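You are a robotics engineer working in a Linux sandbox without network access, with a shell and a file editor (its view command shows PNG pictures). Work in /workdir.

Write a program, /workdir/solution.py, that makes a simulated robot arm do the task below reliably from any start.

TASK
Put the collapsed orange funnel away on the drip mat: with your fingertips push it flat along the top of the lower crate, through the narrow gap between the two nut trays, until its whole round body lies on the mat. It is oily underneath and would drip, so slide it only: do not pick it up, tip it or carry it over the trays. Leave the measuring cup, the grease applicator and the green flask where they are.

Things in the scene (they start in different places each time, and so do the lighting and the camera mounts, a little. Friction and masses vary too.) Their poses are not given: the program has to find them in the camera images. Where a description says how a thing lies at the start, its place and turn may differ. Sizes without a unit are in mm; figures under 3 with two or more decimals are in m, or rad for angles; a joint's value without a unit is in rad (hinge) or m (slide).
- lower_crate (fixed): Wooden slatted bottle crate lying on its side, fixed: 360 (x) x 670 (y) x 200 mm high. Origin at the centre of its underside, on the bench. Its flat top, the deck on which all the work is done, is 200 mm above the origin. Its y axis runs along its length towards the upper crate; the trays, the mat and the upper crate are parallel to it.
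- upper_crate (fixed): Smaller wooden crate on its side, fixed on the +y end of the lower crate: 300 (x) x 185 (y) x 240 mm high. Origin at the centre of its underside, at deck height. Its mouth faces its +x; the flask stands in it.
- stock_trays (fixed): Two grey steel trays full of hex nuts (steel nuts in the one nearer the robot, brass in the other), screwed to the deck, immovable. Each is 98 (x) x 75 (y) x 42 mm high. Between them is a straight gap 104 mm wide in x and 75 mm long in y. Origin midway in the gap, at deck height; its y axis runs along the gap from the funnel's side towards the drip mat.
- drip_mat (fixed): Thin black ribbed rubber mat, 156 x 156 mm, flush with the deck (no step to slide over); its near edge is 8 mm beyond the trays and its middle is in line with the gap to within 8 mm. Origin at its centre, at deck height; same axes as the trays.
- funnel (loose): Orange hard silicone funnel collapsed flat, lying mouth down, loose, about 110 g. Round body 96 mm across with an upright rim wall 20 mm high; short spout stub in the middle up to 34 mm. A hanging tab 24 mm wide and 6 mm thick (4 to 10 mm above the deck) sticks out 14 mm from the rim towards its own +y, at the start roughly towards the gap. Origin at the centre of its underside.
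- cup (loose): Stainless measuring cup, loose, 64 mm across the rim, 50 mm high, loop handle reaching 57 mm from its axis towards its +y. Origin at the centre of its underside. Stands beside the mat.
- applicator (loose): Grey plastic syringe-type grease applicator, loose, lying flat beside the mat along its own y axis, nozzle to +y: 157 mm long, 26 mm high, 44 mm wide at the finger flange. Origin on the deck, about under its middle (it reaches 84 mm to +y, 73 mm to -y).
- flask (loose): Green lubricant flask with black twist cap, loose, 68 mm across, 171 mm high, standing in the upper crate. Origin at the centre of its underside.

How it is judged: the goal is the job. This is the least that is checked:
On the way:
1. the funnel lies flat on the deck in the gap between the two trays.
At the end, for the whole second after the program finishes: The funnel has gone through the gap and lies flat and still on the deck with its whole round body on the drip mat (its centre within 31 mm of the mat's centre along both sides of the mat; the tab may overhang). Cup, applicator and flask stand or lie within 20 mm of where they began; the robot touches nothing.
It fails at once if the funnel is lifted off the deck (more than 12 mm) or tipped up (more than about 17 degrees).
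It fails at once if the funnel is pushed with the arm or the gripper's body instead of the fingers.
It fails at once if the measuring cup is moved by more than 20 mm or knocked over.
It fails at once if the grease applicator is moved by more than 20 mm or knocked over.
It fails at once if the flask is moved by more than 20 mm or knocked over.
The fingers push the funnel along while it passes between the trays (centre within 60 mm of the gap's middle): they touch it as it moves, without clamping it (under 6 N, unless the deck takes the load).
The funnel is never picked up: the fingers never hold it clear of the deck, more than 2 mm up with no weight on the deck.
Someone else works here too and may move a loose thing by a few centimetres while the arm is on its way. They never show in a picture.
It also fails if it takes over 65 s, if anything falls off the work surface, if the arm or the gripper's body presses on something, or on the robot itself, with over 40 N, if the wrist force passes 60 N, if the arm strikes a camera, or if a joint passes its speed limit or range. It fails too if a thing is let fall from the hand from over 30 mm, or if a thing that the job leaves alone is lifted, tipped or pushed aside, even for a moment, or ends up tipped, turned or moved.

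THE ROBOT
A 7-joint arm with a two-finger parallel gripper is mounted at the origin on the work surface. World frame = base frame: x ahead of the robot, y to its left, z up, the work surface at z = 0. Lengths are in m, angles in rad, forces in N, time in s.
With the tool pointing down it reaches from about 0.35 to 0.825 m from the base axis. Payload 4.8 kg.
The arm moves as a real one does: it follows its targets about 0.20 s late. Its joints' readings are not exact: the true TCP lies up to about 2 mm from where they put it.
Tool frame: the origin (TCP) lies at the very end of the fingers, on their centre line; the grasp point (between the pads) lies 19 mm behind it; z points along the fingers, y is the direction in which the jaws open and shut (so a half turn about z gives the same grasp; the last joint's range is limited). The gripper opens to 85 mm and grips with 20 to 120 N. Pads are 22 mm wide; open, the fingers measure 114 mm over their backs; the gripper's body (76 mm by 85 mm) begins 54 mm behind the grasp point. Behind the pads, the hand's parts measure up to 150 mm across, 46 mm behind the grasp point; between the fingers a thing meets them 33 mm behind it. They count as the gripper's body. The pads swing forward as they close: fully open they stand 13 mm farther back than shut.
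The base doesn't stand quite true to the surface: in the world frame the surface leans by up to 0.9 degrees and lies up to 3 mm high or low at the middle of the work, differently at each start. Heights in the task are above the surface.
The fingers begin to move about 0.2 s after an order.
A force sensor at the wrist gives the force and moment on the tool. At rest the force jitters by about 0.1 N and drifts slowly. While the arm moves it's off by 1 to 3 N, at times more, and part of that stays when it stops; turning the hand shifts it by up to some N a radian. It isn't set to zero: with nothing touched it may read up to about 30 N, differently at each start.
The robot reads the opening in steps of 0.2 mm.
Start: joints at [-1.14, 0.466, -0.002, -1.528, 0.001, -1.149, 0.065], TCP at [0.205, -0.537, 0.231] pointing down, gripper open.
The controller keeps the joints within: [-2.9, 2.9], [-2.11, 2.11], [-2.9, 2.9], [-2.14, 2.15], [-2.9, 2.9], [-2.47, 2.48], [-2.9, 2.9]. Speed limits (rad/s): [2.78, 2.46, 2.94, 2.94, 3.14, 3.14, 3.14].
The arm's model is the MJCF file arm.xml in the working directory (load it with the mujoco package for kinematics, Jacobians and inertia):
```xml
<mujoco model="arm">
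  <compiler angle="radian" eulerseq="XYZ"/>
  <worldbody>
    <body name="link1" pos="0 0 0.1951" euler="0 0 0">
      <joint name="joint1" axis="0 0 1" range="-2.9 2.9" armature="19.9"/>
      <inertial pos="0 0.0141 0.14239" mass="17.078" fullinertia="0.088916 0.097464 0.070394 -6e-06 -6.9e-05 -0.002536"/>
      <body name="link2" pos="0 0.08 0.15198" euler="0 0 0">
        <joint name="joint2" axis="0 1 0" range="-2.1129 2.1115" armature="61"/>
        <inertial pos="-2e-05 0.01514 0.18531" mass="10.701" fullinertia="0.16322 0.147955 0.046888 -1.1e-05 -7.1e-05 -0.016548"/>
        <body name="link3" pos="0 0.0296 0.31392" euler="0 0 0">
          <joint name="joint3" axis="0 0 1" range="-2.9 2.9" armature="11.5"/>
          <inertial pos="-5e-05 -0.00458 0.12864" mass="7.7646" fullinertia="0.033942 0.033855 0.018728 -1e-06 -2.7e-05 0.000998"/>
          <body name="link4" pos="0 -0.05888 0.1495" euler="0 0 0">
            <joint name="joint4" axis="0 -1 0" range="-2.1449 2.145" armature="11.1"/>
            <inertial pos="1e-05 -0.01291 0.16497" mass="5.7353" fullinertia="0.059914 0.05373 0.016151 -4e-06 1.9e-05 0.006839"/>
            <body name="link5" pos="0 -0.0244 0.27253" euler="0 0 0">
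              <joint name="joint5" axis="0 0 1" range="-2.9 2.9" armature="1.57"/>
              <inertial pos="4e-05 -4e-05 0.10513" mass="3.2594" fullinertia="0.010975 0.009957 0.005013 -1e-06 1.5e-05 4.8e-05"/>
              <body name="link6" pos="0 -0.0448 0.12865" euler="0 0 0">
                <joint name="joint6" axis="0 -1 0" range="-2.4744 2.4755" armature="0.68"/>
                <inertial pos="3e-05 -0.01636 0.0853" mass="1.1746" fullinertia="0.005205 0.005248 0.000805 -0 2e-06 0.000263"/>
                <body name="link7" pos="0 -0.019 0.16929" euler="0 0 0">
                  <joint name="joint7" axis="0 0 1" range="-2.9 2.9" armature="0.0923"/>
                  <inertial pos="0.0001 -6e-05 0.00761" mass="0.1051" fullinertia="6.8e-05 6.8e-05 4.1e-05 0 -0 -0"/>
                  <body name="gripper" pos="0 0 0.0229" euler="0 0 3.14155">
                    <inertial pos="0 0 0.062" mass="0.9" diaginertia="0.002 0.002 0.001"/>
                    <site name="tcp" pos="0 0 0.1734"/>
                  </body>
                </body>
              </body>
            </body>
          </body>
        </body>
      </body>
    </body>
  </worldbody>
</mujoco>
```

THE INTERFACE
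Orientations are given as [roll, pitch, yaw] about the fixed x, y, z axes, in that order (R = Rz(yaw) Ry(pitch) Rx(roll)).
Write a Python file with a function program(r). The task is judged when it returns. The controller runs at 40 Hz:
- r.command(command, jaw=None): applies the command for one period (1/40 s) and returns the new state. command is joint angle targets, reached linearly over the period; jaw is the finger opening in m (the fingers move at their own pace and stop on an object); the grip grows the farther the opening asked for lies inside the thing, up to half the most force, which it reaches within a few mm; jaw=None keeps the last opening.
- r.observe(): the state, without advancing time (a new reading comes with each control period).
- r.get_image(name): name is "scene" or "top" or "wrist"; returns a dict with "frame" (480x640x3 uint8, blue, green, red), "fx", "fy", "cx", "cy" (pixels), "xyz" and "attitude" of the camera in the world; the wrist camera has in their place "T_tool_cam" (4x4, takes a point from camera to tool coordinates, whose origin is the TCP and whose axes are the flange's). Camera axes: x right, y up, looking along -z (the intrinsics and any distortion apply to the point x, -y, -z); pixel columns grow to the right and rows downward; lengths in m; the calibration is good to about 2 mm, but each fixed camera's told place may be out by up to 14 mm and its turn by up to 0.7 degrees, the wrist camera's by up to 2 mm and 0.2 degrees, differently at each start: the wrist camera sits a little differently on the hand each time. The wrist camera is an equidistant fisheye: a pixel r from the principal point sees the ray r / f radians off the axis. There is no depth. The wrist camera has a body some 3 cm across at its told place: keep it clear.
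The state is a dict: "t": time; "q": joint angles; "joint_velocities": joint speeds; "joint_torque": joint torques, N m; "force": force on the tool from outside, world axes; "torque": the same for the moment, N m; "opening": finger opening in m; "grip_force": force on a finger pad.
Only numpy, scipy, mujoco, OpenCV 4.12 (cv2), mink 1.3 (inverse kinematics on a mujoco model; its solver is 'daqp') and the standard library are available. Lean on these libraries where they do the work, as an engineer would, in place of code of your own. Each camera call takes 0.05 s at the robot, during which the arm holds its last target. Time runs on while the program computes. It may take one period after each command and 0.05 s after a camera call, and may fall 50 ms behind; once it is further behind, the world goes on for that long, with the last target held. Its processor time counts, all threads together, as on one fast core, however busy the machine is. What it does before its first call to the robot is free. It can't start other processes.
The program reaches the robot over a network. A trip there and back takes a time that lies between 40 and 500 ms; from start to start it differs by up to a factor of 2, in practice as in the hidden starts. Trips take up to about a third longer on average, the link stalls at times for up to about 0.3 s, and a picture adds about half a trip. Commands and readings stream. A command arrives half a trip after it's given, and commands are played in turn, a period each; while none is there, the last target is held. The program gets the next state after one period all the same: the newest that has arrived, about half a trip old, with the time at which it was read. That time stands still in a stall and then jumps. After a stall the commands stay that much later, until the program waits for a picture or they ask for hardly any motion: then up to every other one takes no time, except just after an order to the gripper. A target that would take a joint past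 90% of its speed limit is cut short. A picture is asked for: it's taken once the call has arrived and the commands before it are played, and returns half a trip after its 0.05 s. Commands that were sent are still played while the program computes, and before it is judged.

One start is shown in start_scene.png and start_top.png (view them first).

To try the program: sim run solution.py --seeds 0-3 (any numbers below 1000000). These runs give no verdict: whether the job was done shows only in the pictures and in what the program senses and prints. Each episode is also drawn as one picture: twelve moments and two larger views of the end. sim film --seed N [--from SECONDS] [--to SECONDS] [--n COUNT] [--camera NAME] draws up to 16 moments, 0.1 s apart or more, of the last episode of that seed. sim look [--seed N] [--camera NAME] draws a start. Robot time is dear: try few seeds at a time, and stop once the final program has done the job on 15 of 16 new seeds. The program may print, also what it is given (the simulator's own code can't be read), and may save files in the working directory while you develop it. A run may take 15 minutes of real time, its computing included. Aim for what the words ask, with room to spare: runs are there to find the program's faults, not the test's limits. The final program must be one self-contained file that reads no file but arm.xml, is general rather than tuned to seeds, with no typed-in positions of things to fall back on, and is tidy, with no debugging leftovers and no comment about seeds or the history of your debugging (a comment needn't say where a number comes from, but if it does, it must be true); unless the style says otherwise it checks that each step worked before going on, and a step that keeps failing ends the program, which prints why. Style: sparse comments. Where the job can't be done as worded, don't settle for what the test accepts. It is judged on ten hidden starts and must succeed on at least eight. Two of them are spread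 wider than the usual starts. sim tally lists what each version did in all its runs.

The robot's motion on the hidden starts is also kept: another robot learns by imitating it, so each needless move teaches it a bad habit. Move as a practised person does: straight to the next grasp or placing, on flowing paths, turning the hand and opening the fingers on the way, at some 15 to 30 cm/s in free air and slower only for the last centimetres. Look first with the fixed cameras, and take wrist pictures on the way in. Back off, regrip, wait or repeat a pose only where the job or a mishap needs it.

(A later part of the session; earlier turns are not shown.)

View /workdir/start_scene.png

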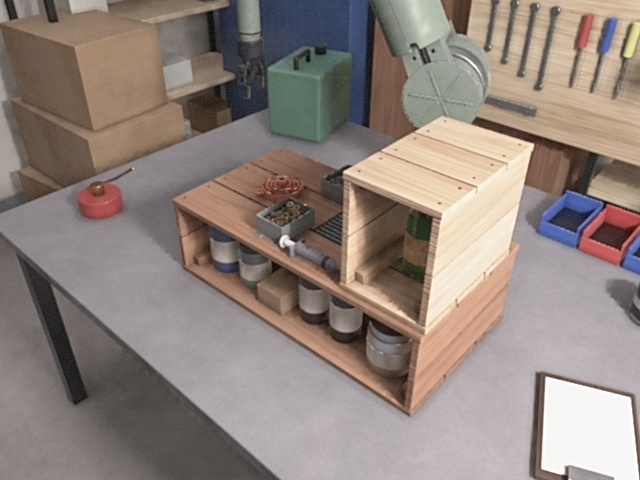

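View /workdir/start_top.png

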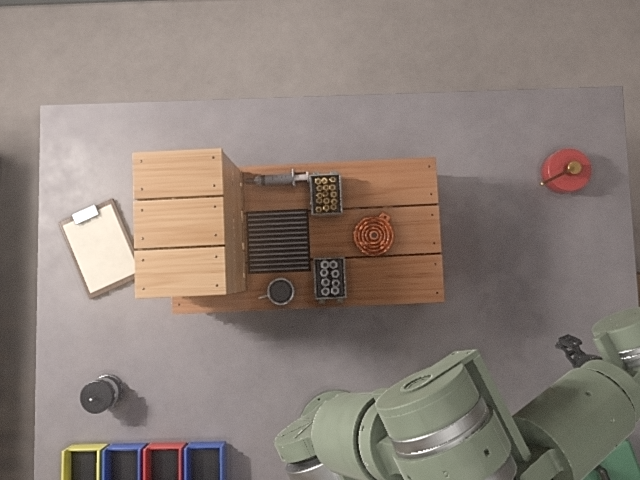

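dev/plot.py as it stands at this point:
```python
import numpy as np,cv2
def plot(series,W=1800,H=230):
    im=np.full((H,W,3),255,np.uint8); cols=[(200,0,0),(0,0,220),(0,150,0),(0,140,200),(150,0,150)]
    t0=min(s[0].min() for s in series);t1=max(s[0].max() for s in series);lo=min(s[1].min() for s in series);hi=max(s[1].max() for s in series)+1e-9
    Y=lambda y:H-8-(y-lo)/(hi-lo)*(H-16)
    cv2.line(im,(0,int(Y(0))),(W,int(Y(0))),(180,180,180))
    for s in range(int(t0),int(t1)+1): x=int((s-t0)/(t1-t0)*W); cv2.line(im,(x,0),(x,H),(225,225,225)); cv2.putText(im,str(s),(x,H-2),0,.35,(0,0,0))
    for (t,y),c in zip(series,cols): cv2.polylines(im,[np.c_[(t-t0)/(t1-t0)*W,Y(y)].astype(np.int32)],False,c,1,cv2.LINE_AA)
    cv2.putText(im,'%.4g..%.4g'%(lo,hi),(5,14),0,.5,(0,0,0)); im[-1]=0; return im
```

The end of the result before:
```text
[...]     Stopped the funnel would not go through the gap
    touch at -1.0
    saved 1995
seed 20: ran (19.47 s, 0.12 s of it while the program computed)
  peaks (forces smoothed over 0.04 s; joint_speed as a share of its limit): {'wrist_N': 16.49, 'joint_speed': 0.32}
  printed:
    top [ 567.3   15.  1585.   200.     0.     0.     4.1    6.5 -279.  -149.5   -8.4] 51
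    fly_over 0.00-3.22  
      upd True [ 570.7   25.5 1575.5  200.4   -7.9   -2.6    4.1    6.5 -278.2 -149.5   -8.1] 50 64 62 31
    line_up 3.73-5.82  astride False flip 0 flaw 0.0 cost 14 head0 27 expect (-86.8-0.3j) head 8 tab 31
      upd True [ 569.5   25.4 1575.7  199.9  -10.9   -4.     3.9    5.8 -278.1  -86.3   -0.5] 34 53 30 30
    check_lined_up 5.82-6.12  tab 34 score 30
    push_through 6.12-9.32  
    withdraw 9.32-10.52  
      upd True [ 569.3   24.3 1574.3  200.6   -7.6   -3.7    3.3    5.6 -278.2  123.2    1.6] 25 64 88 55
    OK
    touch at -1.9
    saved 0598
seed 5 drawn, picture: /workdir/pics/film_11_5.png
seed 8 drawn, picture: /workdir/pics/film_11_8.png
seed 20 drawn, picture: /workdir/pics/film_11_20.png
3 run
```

```bash
cd /workdir; cat > dev/lg.py <<'E'
import pickle,sys; sys.path.insert(0,'dev')
from plot import *
cols=[]
for k in sys.argv[1:]:
    D=pickle.load(open('dev/run_%s.pkl'%k,'rb')); L=np.array(D['log']); 
    a=[p for p in D['ph'] if p[0]=='line_up'][0][1]; b=[p for p in D['ph'] if p[0]=='withdraw'][0][2]
    p=D['ev'][0][1]; L=L[a:b]; t=np.arange(len(L))*.025
    def h(X):
        loc=(X[:,0]+1j*X[:,1]-complex(p[0],p[1]))*np.exp(-1j*p[2]); return loc,np.minimum((X[:,2]-p[3]-p[4]*loc.real-p[5]*loc.imag)*1e3+1.2,16)
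    (lc,hc),(lm,hm)=h(L[:,1:4]),h(L[:,5:8]); W=1800//len(sys.argv[1:])
    err=np.array([ (lambda d:d[np.argmin(abs(d))])(lc[max(0,i-30):i+1]-lm[i]) for i in range(len(L))])
    cols.append(np.vstack([plot([(t,hc),(t,hm),(t,0*t)],W),plot([(t,L[:,9+i]-L[0,9+i]) for i in range(3)],W),plot([(t,np.clip(lc.imag*1e3,-15,15)),(t,np.clip(lm.imag*1e3,-15,15))],W),plot([(t,np.linalg.norm(np.gradient(L[:,i:i+3],axis=0),axis=1)/.025) for i in (1,5)],W),cv2.resize(D['views'][1][0]['frame'],(W,W*3//4))]))
cv2.imwrite('dev/a.png',np.hstack(cols))
E
python dev/lg.py 1312 1995 0598
```

View /workdir/dev/a.png

```text
Traceback (most recent call last):
  File "/workdir/dev/lg.py", line 12, in <module>
    cols.append(np.vstack([plot([(t,hc),(t,hm),(t,0*t)],W),plot([(t,L[:,9+i]-L[0,9+i]) for i in range(3)],W),plot([(t,np.clip(lc.imag*1e3,-15,15)),(t,np.clip(lm.imag*1e3,-15,15))],W),plot([(t,np.linalg.norm(np.gradient(L[:,i:i+3],axis=0),axis=1)/.025) for i in (1,5)],W),cv2.resize(D['views'][1][0]['frame'],(W,W*3//4))]))
                                                                                                             ~~~~^^^^^^^^^^^^^^^^^^^^^^^^^^^^^^^^^^^^^^^^^^^^^^^^^^^^^^^^^^^^^^^^^^^^^
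  File "/workdir/dev/plot.py", line 6, in plot
    cv2.line(im,(0,int(Y(0))),(W,int(Y(0))),(180,180,180))
    ~~~~~~~~^^^^^^^^^^^^^^^^^^^^^^^^^^^^^^^^^^^^^^^^^^^^^^
cv2.error: OpenCV(4.12.0) :-1: error: (-5:Bad argument) in function 'line'
> Overload resolution failed:
>  - Can't parse 'pt1'. Sequence item with index 1 has a wrong type
>  - Can't parse 'pt1'. Sequence item with index 1 has a wrong type
```

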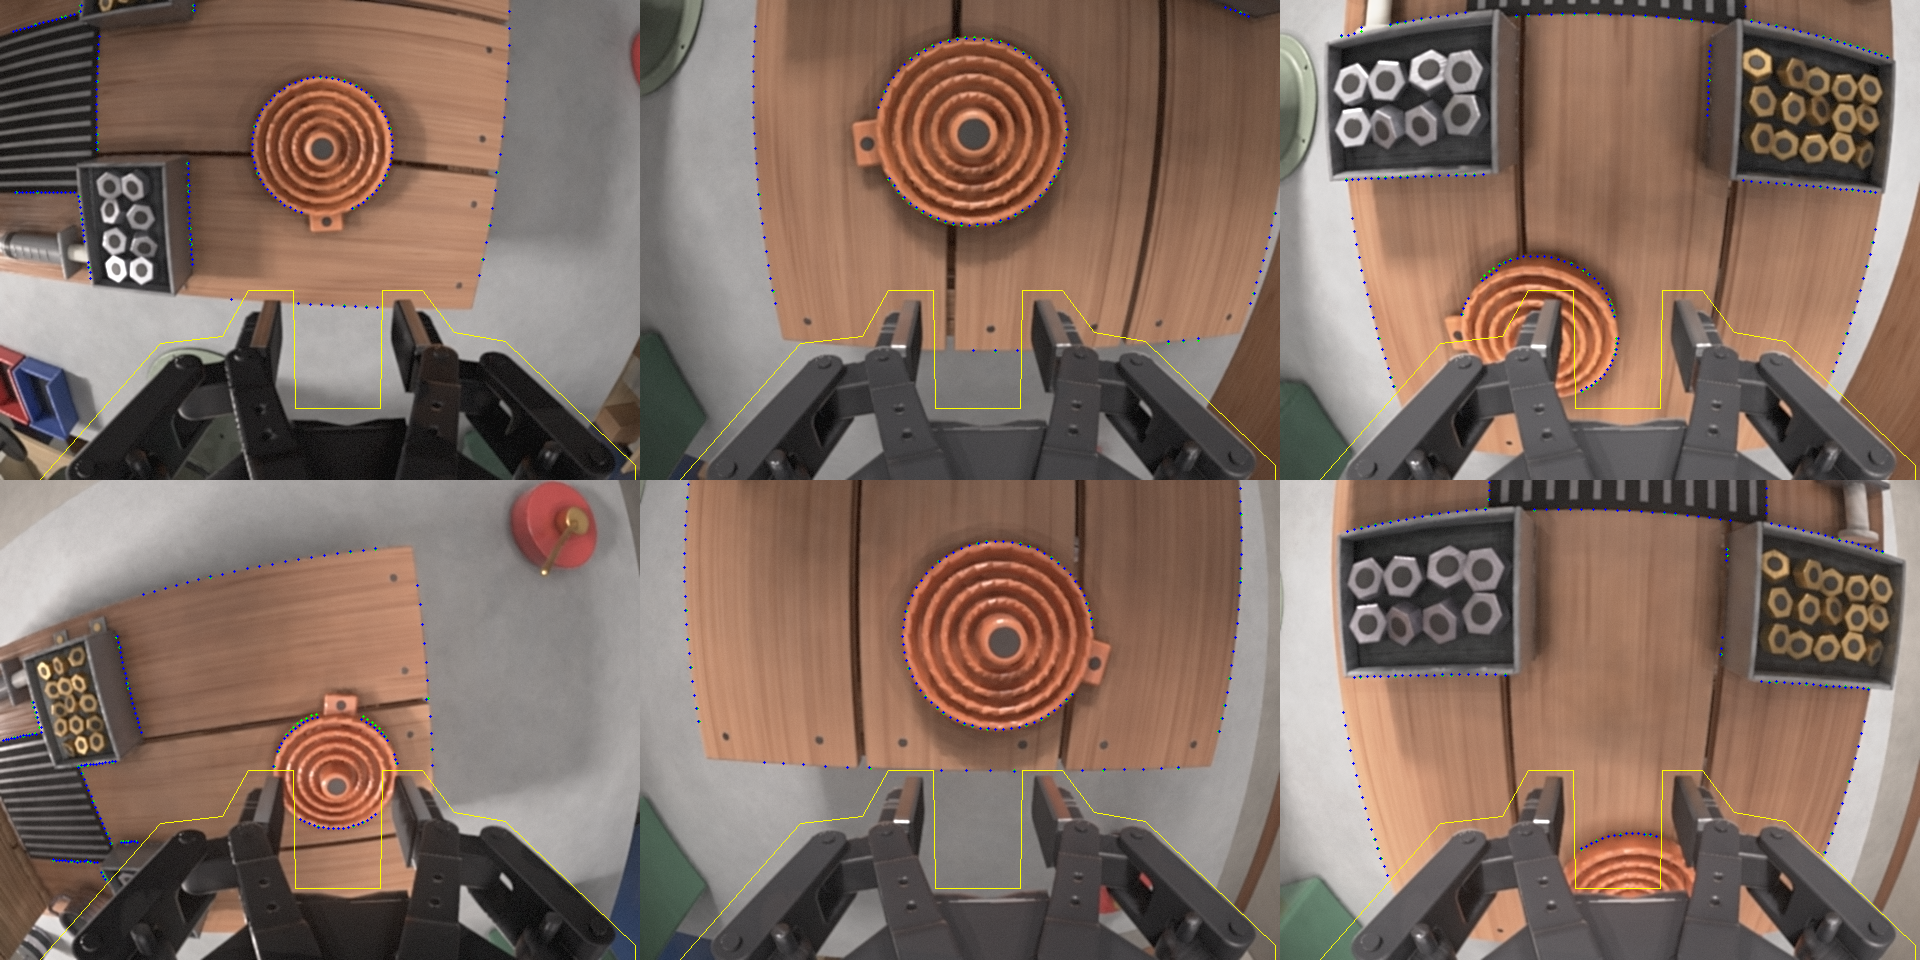

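```bash
cd /workdir; sed -i 's/Y=lambda y:H-8/lo=min(lo,0);hi=max(hi,1e-6);Y=lambda y:H-8/' dev/plot.py; python dev/lg.py 1312 1995 0598
```

View /workdir/dev/a.png

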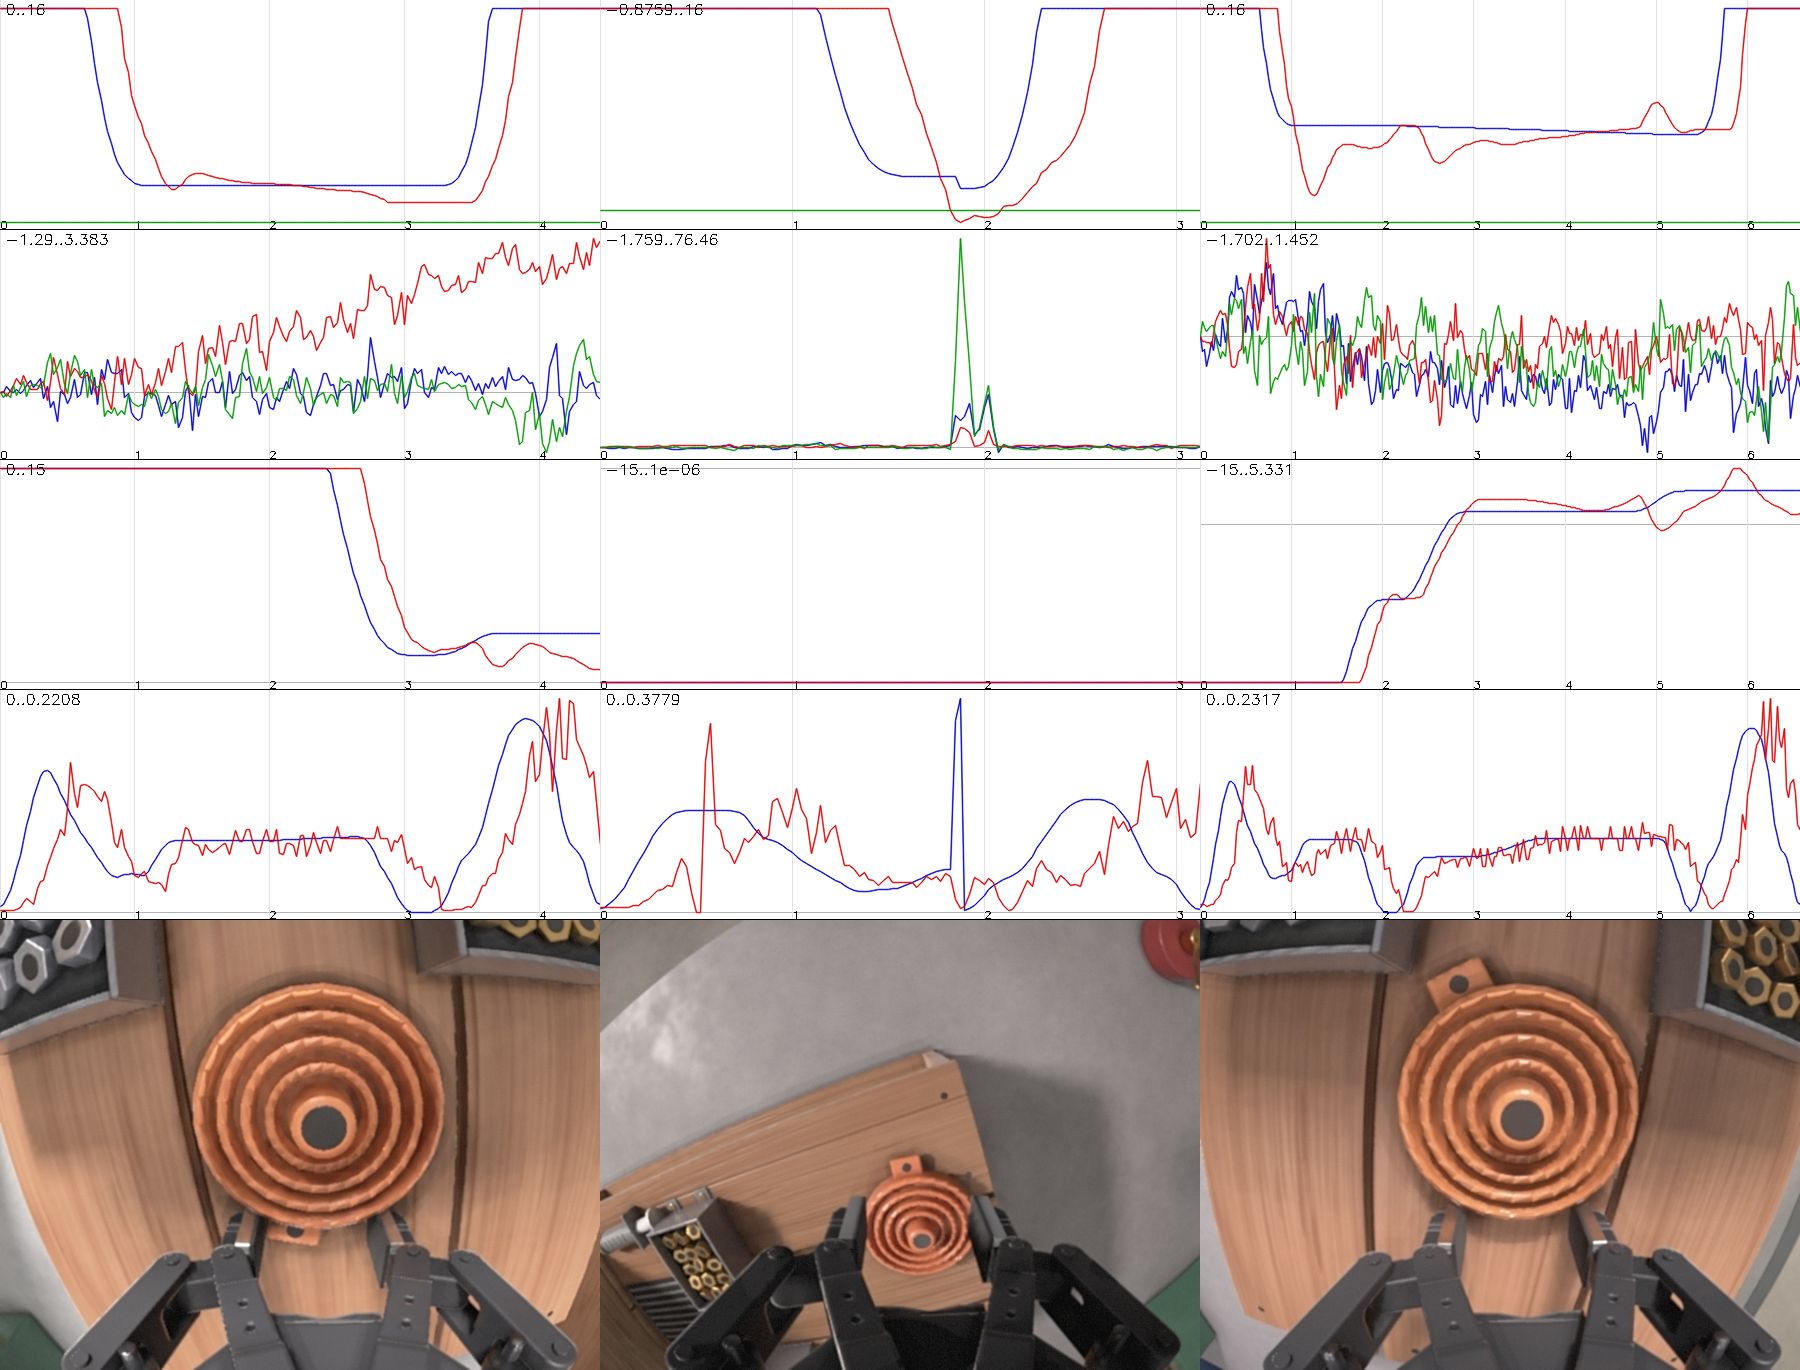

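```bash
cd /workdir; cat > dev/t6.py <<'E'
import pickle,glob,sys,mujoco; sys.path.insert(0,'dev')
from plot import *
from scipy.ndimage import gaussian_filter1d as gf
np.set_printoptions(suppress=True,linewidth=200)
m=mujoco.MjModel.from_xml_path('arm.xml'); dd=mujoco.MjData(m)
J=pickle.load(open(sorted(glob.glob('dev/e2_*.pkl'))[0],'rb'))['J']; n=np.arange(len(J))*.025
t,i=np.unique(J[:,0],return_index=True); Q=J[i]
G=[]
for q in Q[:,8:15]: dd.qpos[:]=q; mujoco.mj_forward(m,dd); G.append(dd.qfrc_bias.copy())
G=np.array(G); M=np.zeros((7,7)); mujoco.mj_fullM(m,dd,M) if False else None
w=(t>3)&(t<9.4); R=[]
for j in (0,1,3,5):
    e=np.interp(t-.235,n,J[:,1+j])-Q[:,8+j]; tau=Q[:,22+j]-G[:,j]
    R.append(plot([(t[w],e[w]*1e3),(t[w],Q[w,15+j]*40),(t[w],tau[w]/abs(tau[w]).max()*10)],H=400)); print(j,abs(tau[w]).max())
cv2.imwrite('dev/a.png',np.vstack(R))
E
python dev/t6.py
```

View /workdir/dev/a.png

```text
0 24.83669595793068
1 77.85470486866907
3 42.56652386149046
5 7.649965469633015
```

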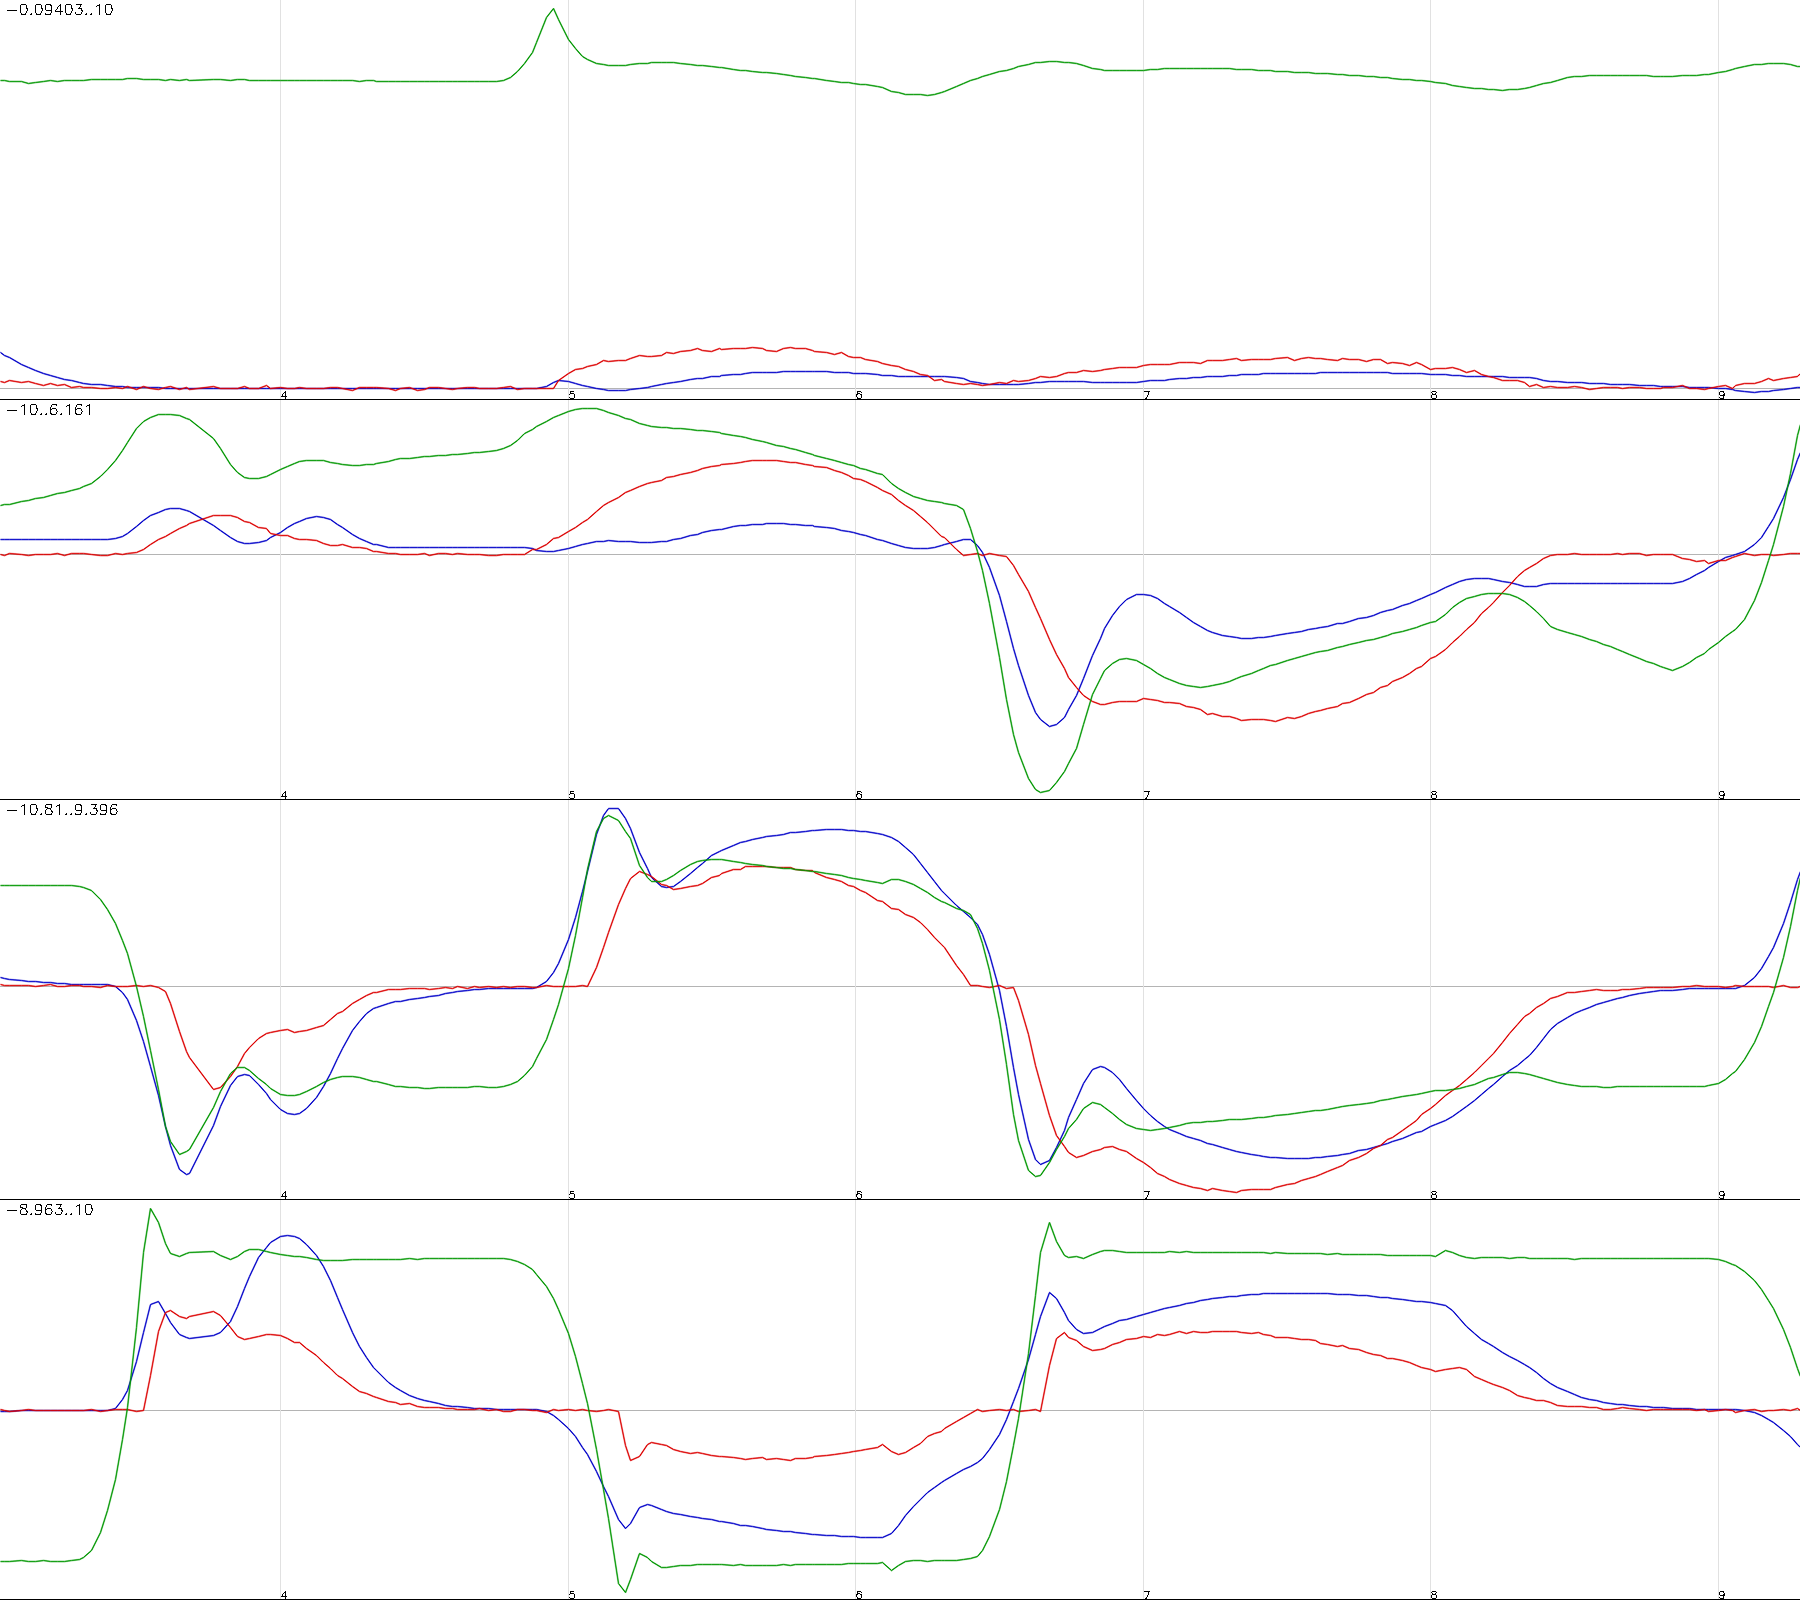

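```bash
cd /workdir; cat > dev/t7.py <<'E'
import pickle,glob,sys,mujoco; sys.path.insert(0,'dev')
from plot import *
from scipy.ndimage import gaussian_filter1d as gf
from scipy.interpolate import CubicSpline as CS
from scipy.signal import lfilter
from scipy.optimize import least_squares
np.set_printoptions(suppress=True,linewidth=200)
m=mujoco.MjModel.from_xml_path('arm.xml'); dd=mujoco.MjData(m)
J=pickle.load(open(sorted(glob.glob('dev/e2_*.pkl'))[0],'rb'))['J']; n=np.arange(len(J))*.025
print('stalls',J[1:,0][np.diff(J[:,0])>.06])
t,i=np.unique(J[:,0],return_index=True); Q=J[i]
G=[]
for q in Q[:,8:15]: dd.qpos[:]=q; mujoco.mj_forward(m,dd); G.append(dd.qfrc_bias.copy())
G=np.array(G); h=.005; T=np.arange(0,t[-1],h)
q=CS(t,Q[:,8:15])(T); tau=CS(t,Q[:,22:29]-G)(T); D=lambda x:gf(x,6,axis=0,order=1,mode='nearest')/h; S=lambda x:gf(x,6,axis=0,mode='nearest')
def ref(d,f):
    r=np.array([np.interp(T-d,n,J[:,1+j]) for j in range(7)]).T; a=np.exp(-h/f); r0=r[0].copy(); r=r-r0
    for _ in range(2): r=lfilter([1-a],[1,-a],r,axis=0)
    return r+r0
R=[]
for j in (0,1,3,5):
    w=(T>4.5)&(T<9.1) if j else (T>9.6)&(T<16)
    def fit(p,full=False):
        r=ref(*p); e=S(r-q)[:,j]; v=np.abs(D(r)).max(1)
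        A=np.c_[D(r-q)[:,j],np.gradient(D(r)[:,j])/h,-np.gradient(D(q)[:,j])/h,e*(v<.1),e*(v>=.1)*(v<.25),e*(v>=.25)]
        y=D(tau)[:,j]; k=np.linalg.lstsq(A[w],y[w],rcond=None)[0]
        if full: return k,r,A,y
        return (y-A@k)[w]/y[w].std()
    o=min((least_squares(fit,[d,f],diff_step=1e-3,bounds=([0,.003],[.5,.2]),loss='soft_l1',f_scale=.1) for d,f in((.15,.04),(.25,.04),(.05,.09))),key=lambda o:o.cost); k,r,A,y=fit(o.x,True); print(j,o.x.round(3),k.round(0),o.fun.std().round(3))
    I=tau[:,j]-k[0]*(r-q)[:,j]-k[1]*D(r)[:,j]+k[2]*D(q)[:,j]
    R.append(plot([(T,S(I)),(T,k[0]*(r-q)[:,j]),(T,tau[:,j]),(T,np.abs(D(r)).max(1)*np.abs(tau[:,j]).max())],H=420))
cv2.imwrite('dev/a.png',np.vstack(R))
E
python dev/t7.py
```

View /workdir/dev/a.png

```text
stalls [ 0.3667  2.05    3.7667  9.45   15.4   ]
0 [0.19  0.094] [ 5341.   509.   509. 22763. 21392.  2871.] 0.184
1 [0.076 0.091] [ 8230.   552.   565. 30205. 29281. 17181.] 0.15
3 [0.06  0.105] [ 3665.   178.   167. 16741. 16226.  6767.] 0.171
5 [0.052 0.113] [1117.   39.   21. 7790. 6917. 1013.] 0.251
```

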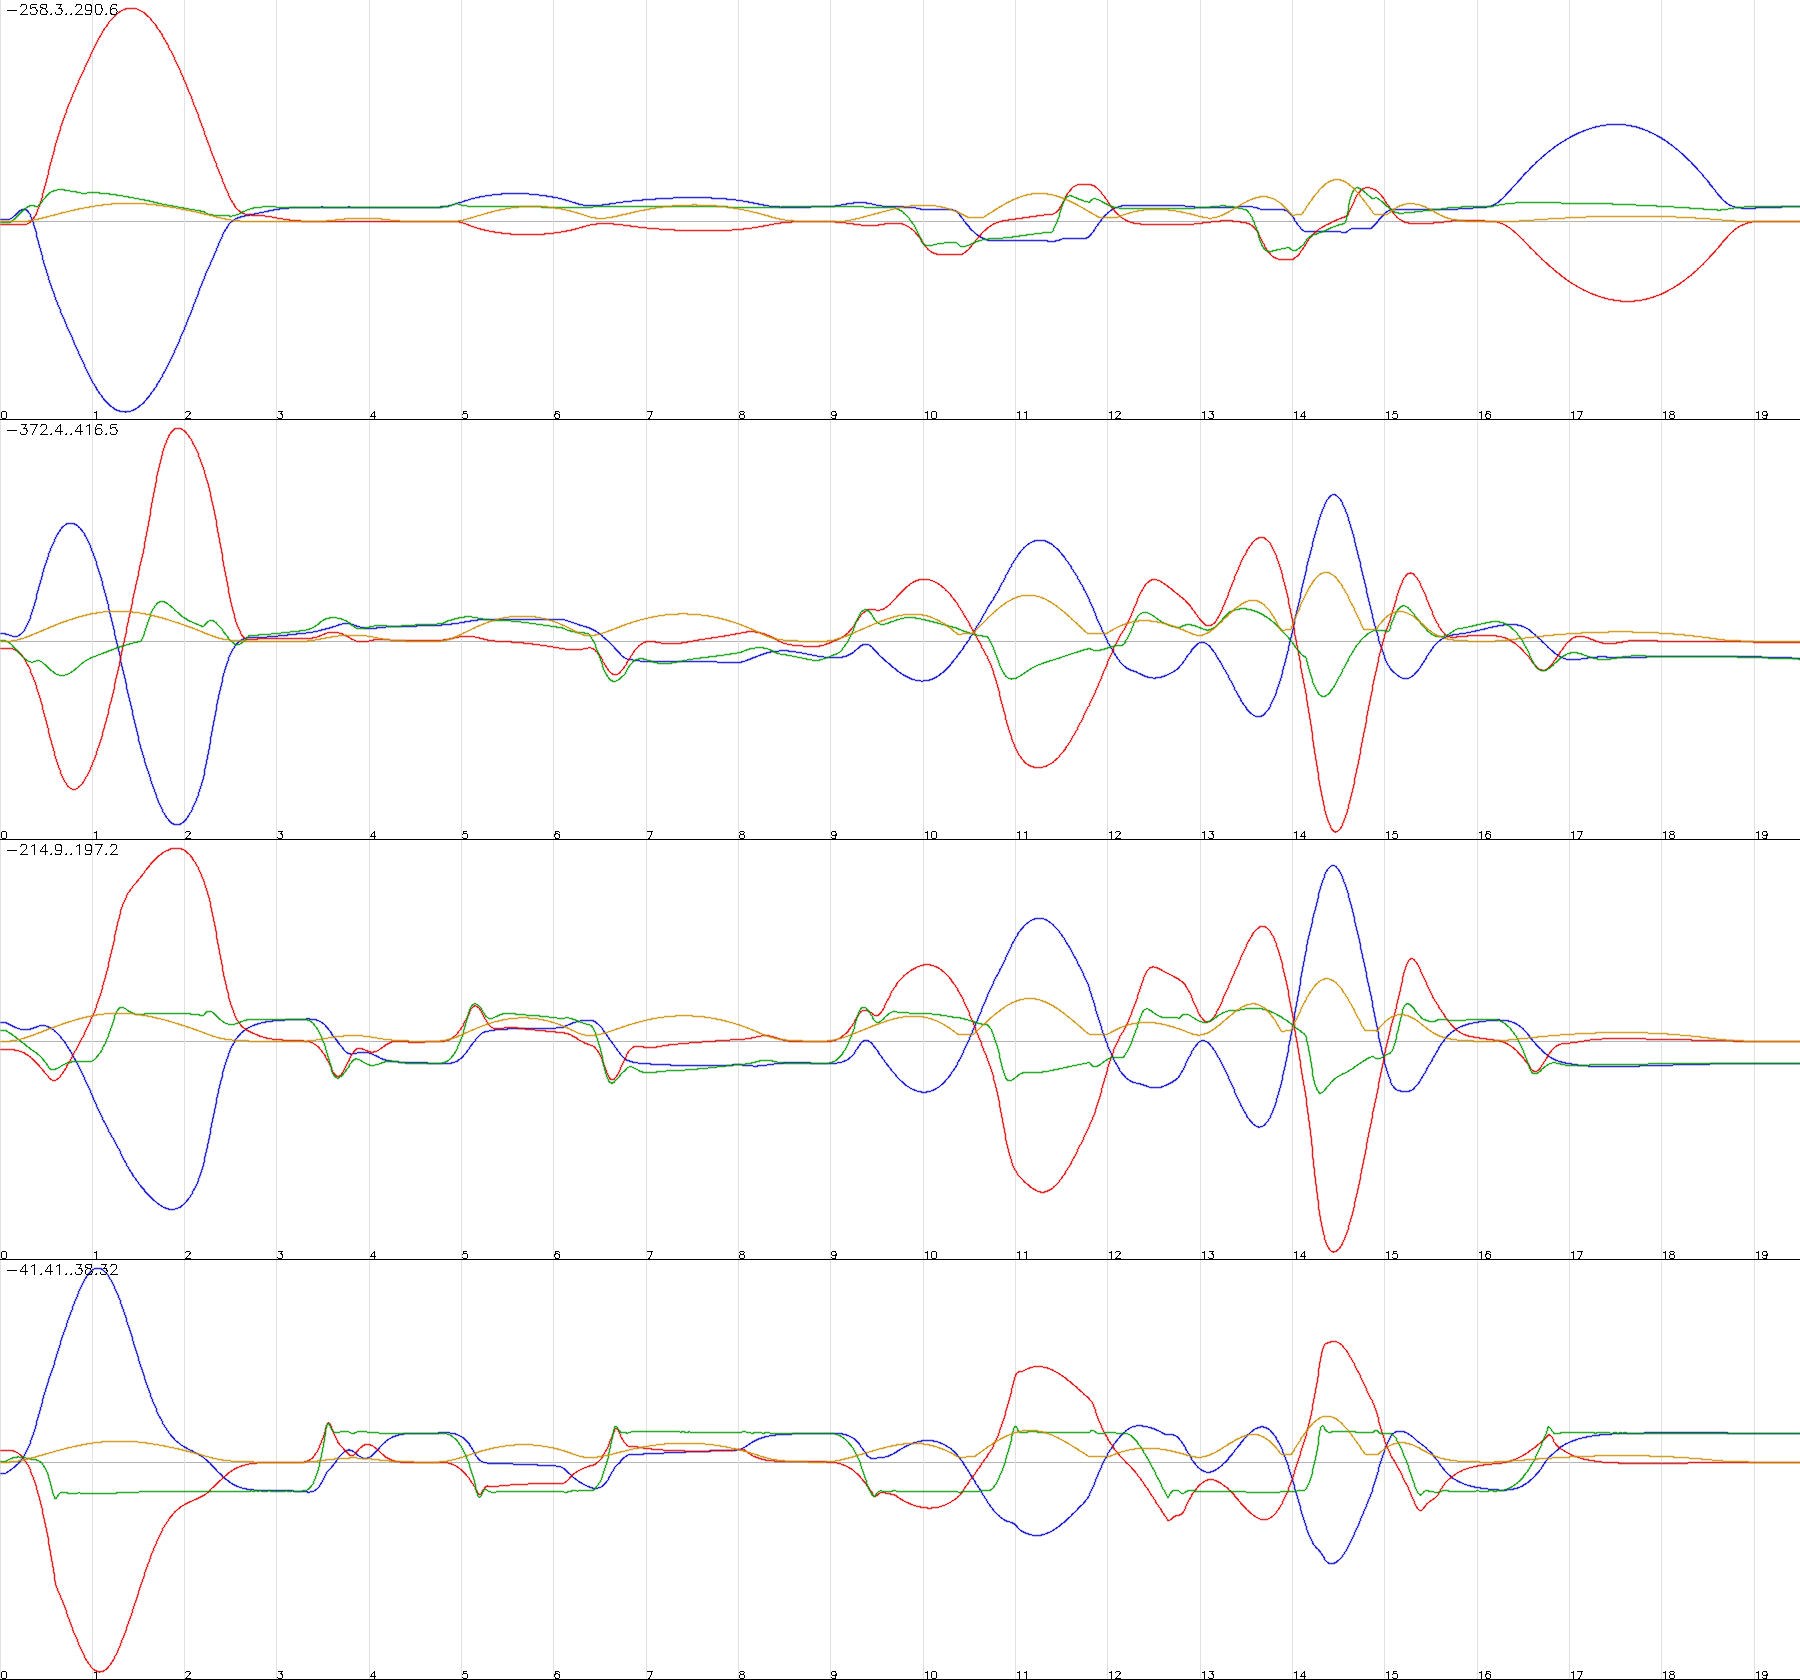

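```bash
cd /workdir; cat > dev/servo.py <<'E'
import pickle,glob,sys,mujoco,numpy as np
from scipy.signal import lfilter
m=mujoco.MjModel.from_xml_path('/workdir/arm.xml'); m.opt.timestep=h=.0025; m.opt.gravity[:]=0; m.dof_solimp[:,:2]=.9999; m.dof_solref[:,0]=.005
P0=dict(kp=np.array([5300,8200,3600,3665,1100,1117,300.]),kd=np.array([509,560,170,170,40,30,6.]),ki=np.array([4.2,3.7,4.5,4.5,6,6.5,6]),F=np.array([20,28,10,21,5,5.8,1.]),b=np.array([10,10,5,5,1,1,.2]),f=.1,d=.05)
def sim(cmd,P,q0=None,I0=None,ts=None):
    n=np.arange(len(cmd))*.025 if ts is None else ts; T=np.arange(0,n[-1],h)
    r=np.array([np.interp(T-P['d'],n,c) for c in cmd.T]).T-cmd[0]; a=np.exp(-h/P['f'])
    for _ in range(2): r=lfilter([1-a],[1,-a],r,axis=0)
    r+=cmd[0]; rv=np.gradient(r,axis=0)/h; gate=np.abs(rv).max(1)<.3
    m.dof_frictionloss[:]=P['F']; m.dof_damping[:]=P['b']; d=mujoco.MjData(m); d.qpos[:]=cmd[0] if q0 is None else q0
    I=np.zeros(7) if I0 is None else I0*P['F']; out=np.zeros_like(r); kp,kd,ki=P['kp'],P['kd'],P['ki']*P['kp']*h; q,v,u=d.qpos,d.qvel,d.qfrc_applied
    for i in range(len(T)):
        e=r[i]-q
        if gate[i]: I=I+ki*e
        u[:]=kp*e+kd*(rv[i]-v)+I; mujoco.mj_step(m,d); out[i]=q
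    return T,out,r
dk=mujoco.MjData(m)
def fk(Q):
    o=[]
    for q in Q: dk.qpos[:]=q; mujoco.mj_kinematics(m,dk); o.append(dk.site_xpos[0].copy())
    return np.array(o)
if __name__=='__main__':
    from scipy.optimize import least_squares
    sys.path.insert(0,'dev'); from plot import *
    np.set_printoptions(suppress=True,linewidth=200)
    J=pickle.load(open(sorted(glob.glob('dev/e2_*.pkl'))[0],'rb'))['J']
    segs=[(J[184:372],184,np.array([1,1,0,-1,0,1,0.]),4.7),(J[360:610],360,np.array([1,-1,0,-1,0,1,0.]),10.2),(J[640:760],640,np.array([1,1,0,1,0,-1,0.]),16.2)]
    js=[0,1,3,5]
    def mk(x):
        P={k:np.copy(v) for k,v in P0.items()}
        for i,k in enumerate(('kp','kd','ki','F','b')): P[k][js]*=np.exp(x[4*i:4*i+4])
        P['f']=.1*np.exp(x[20]); return P
    def res(x,full=False):
        o=[]
        for k,(S,i0,I0,t0) in enumerate(segs):
            P=mk(x); P['d']=(.05,.19,.05)[k]+x[21+k]*.1; T,q,r=sim(S[:,1:8],P,I0=I0); t=S[:,0]-i0*.025; w=(S[:,0]>t0)&(t<T[-1])
            g=lambda A:np.array([np.interp(t[w],T,c) for c in A.T]).T
            o.append((S[w,0],g(r)-S[w,8:15],g(r)-g(q)) if full else (g(q)-S[w,8:15])[:,js].ravel()*1e3)
        return o if full else np.r_[np.concatenate(o),x[:20]*2]
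    x=np.zeros(24)
    o=least_squares(res,x,jac=lambda x:(lambda r0:np.array([(res(x+.02*e)-r0)/.02 for e in np.eye(24)]).T)(res(x)),max_nfev=15,loss='soft_l1'); P=mk(o.x); P['d']=.05+o.x[21]*.1; print(P,o.fun.std()); pickle.dump(P,open('dev/P.pkl','wb'))
    O=res(o.x,True); t,a,b=(np.concatenate(z) for z in zip(*O))
    cv2.imwrite('dev/a.png',np.vstack([plot([(t,a[:,j]*1e3),(t,b[:,j]*1e3)],H=280) for j in js]))
E
time python dev/servo.py
```

View /workdir/dev/a.png

```text
{'kp': array([5807.40894722, 7502.57905261, 3600.        , 4058.13381185, 1100.        , 1355.95724649,  300.        ]), 'kd': array([575.46156652, 727.21283982, 170.        , 220.16451631,  40.        ,  35.60658749,   6.        ]), 'ki': array([4.38915494, 4.26249367, 4.5       , 4.43120569, 6.        , 4.46182725, 6.        ]), 'F': array([21.70678132, 31.26017334, 10.        , 24.51520368,  5.        ,  5.65994078,  1.        ]), 'b': array([ 8.65454452, 11.21782   ,  5.        , 20.41986731,  1.        ,  0.98927359,  0.2       ]), 'f': np.float64(0.09461928726543886), 'd': np.float64(0.07569323631412765)} 0.5934820271926251

real	0m17.185s
user	0m20.914s
sys	0m0.088s
```

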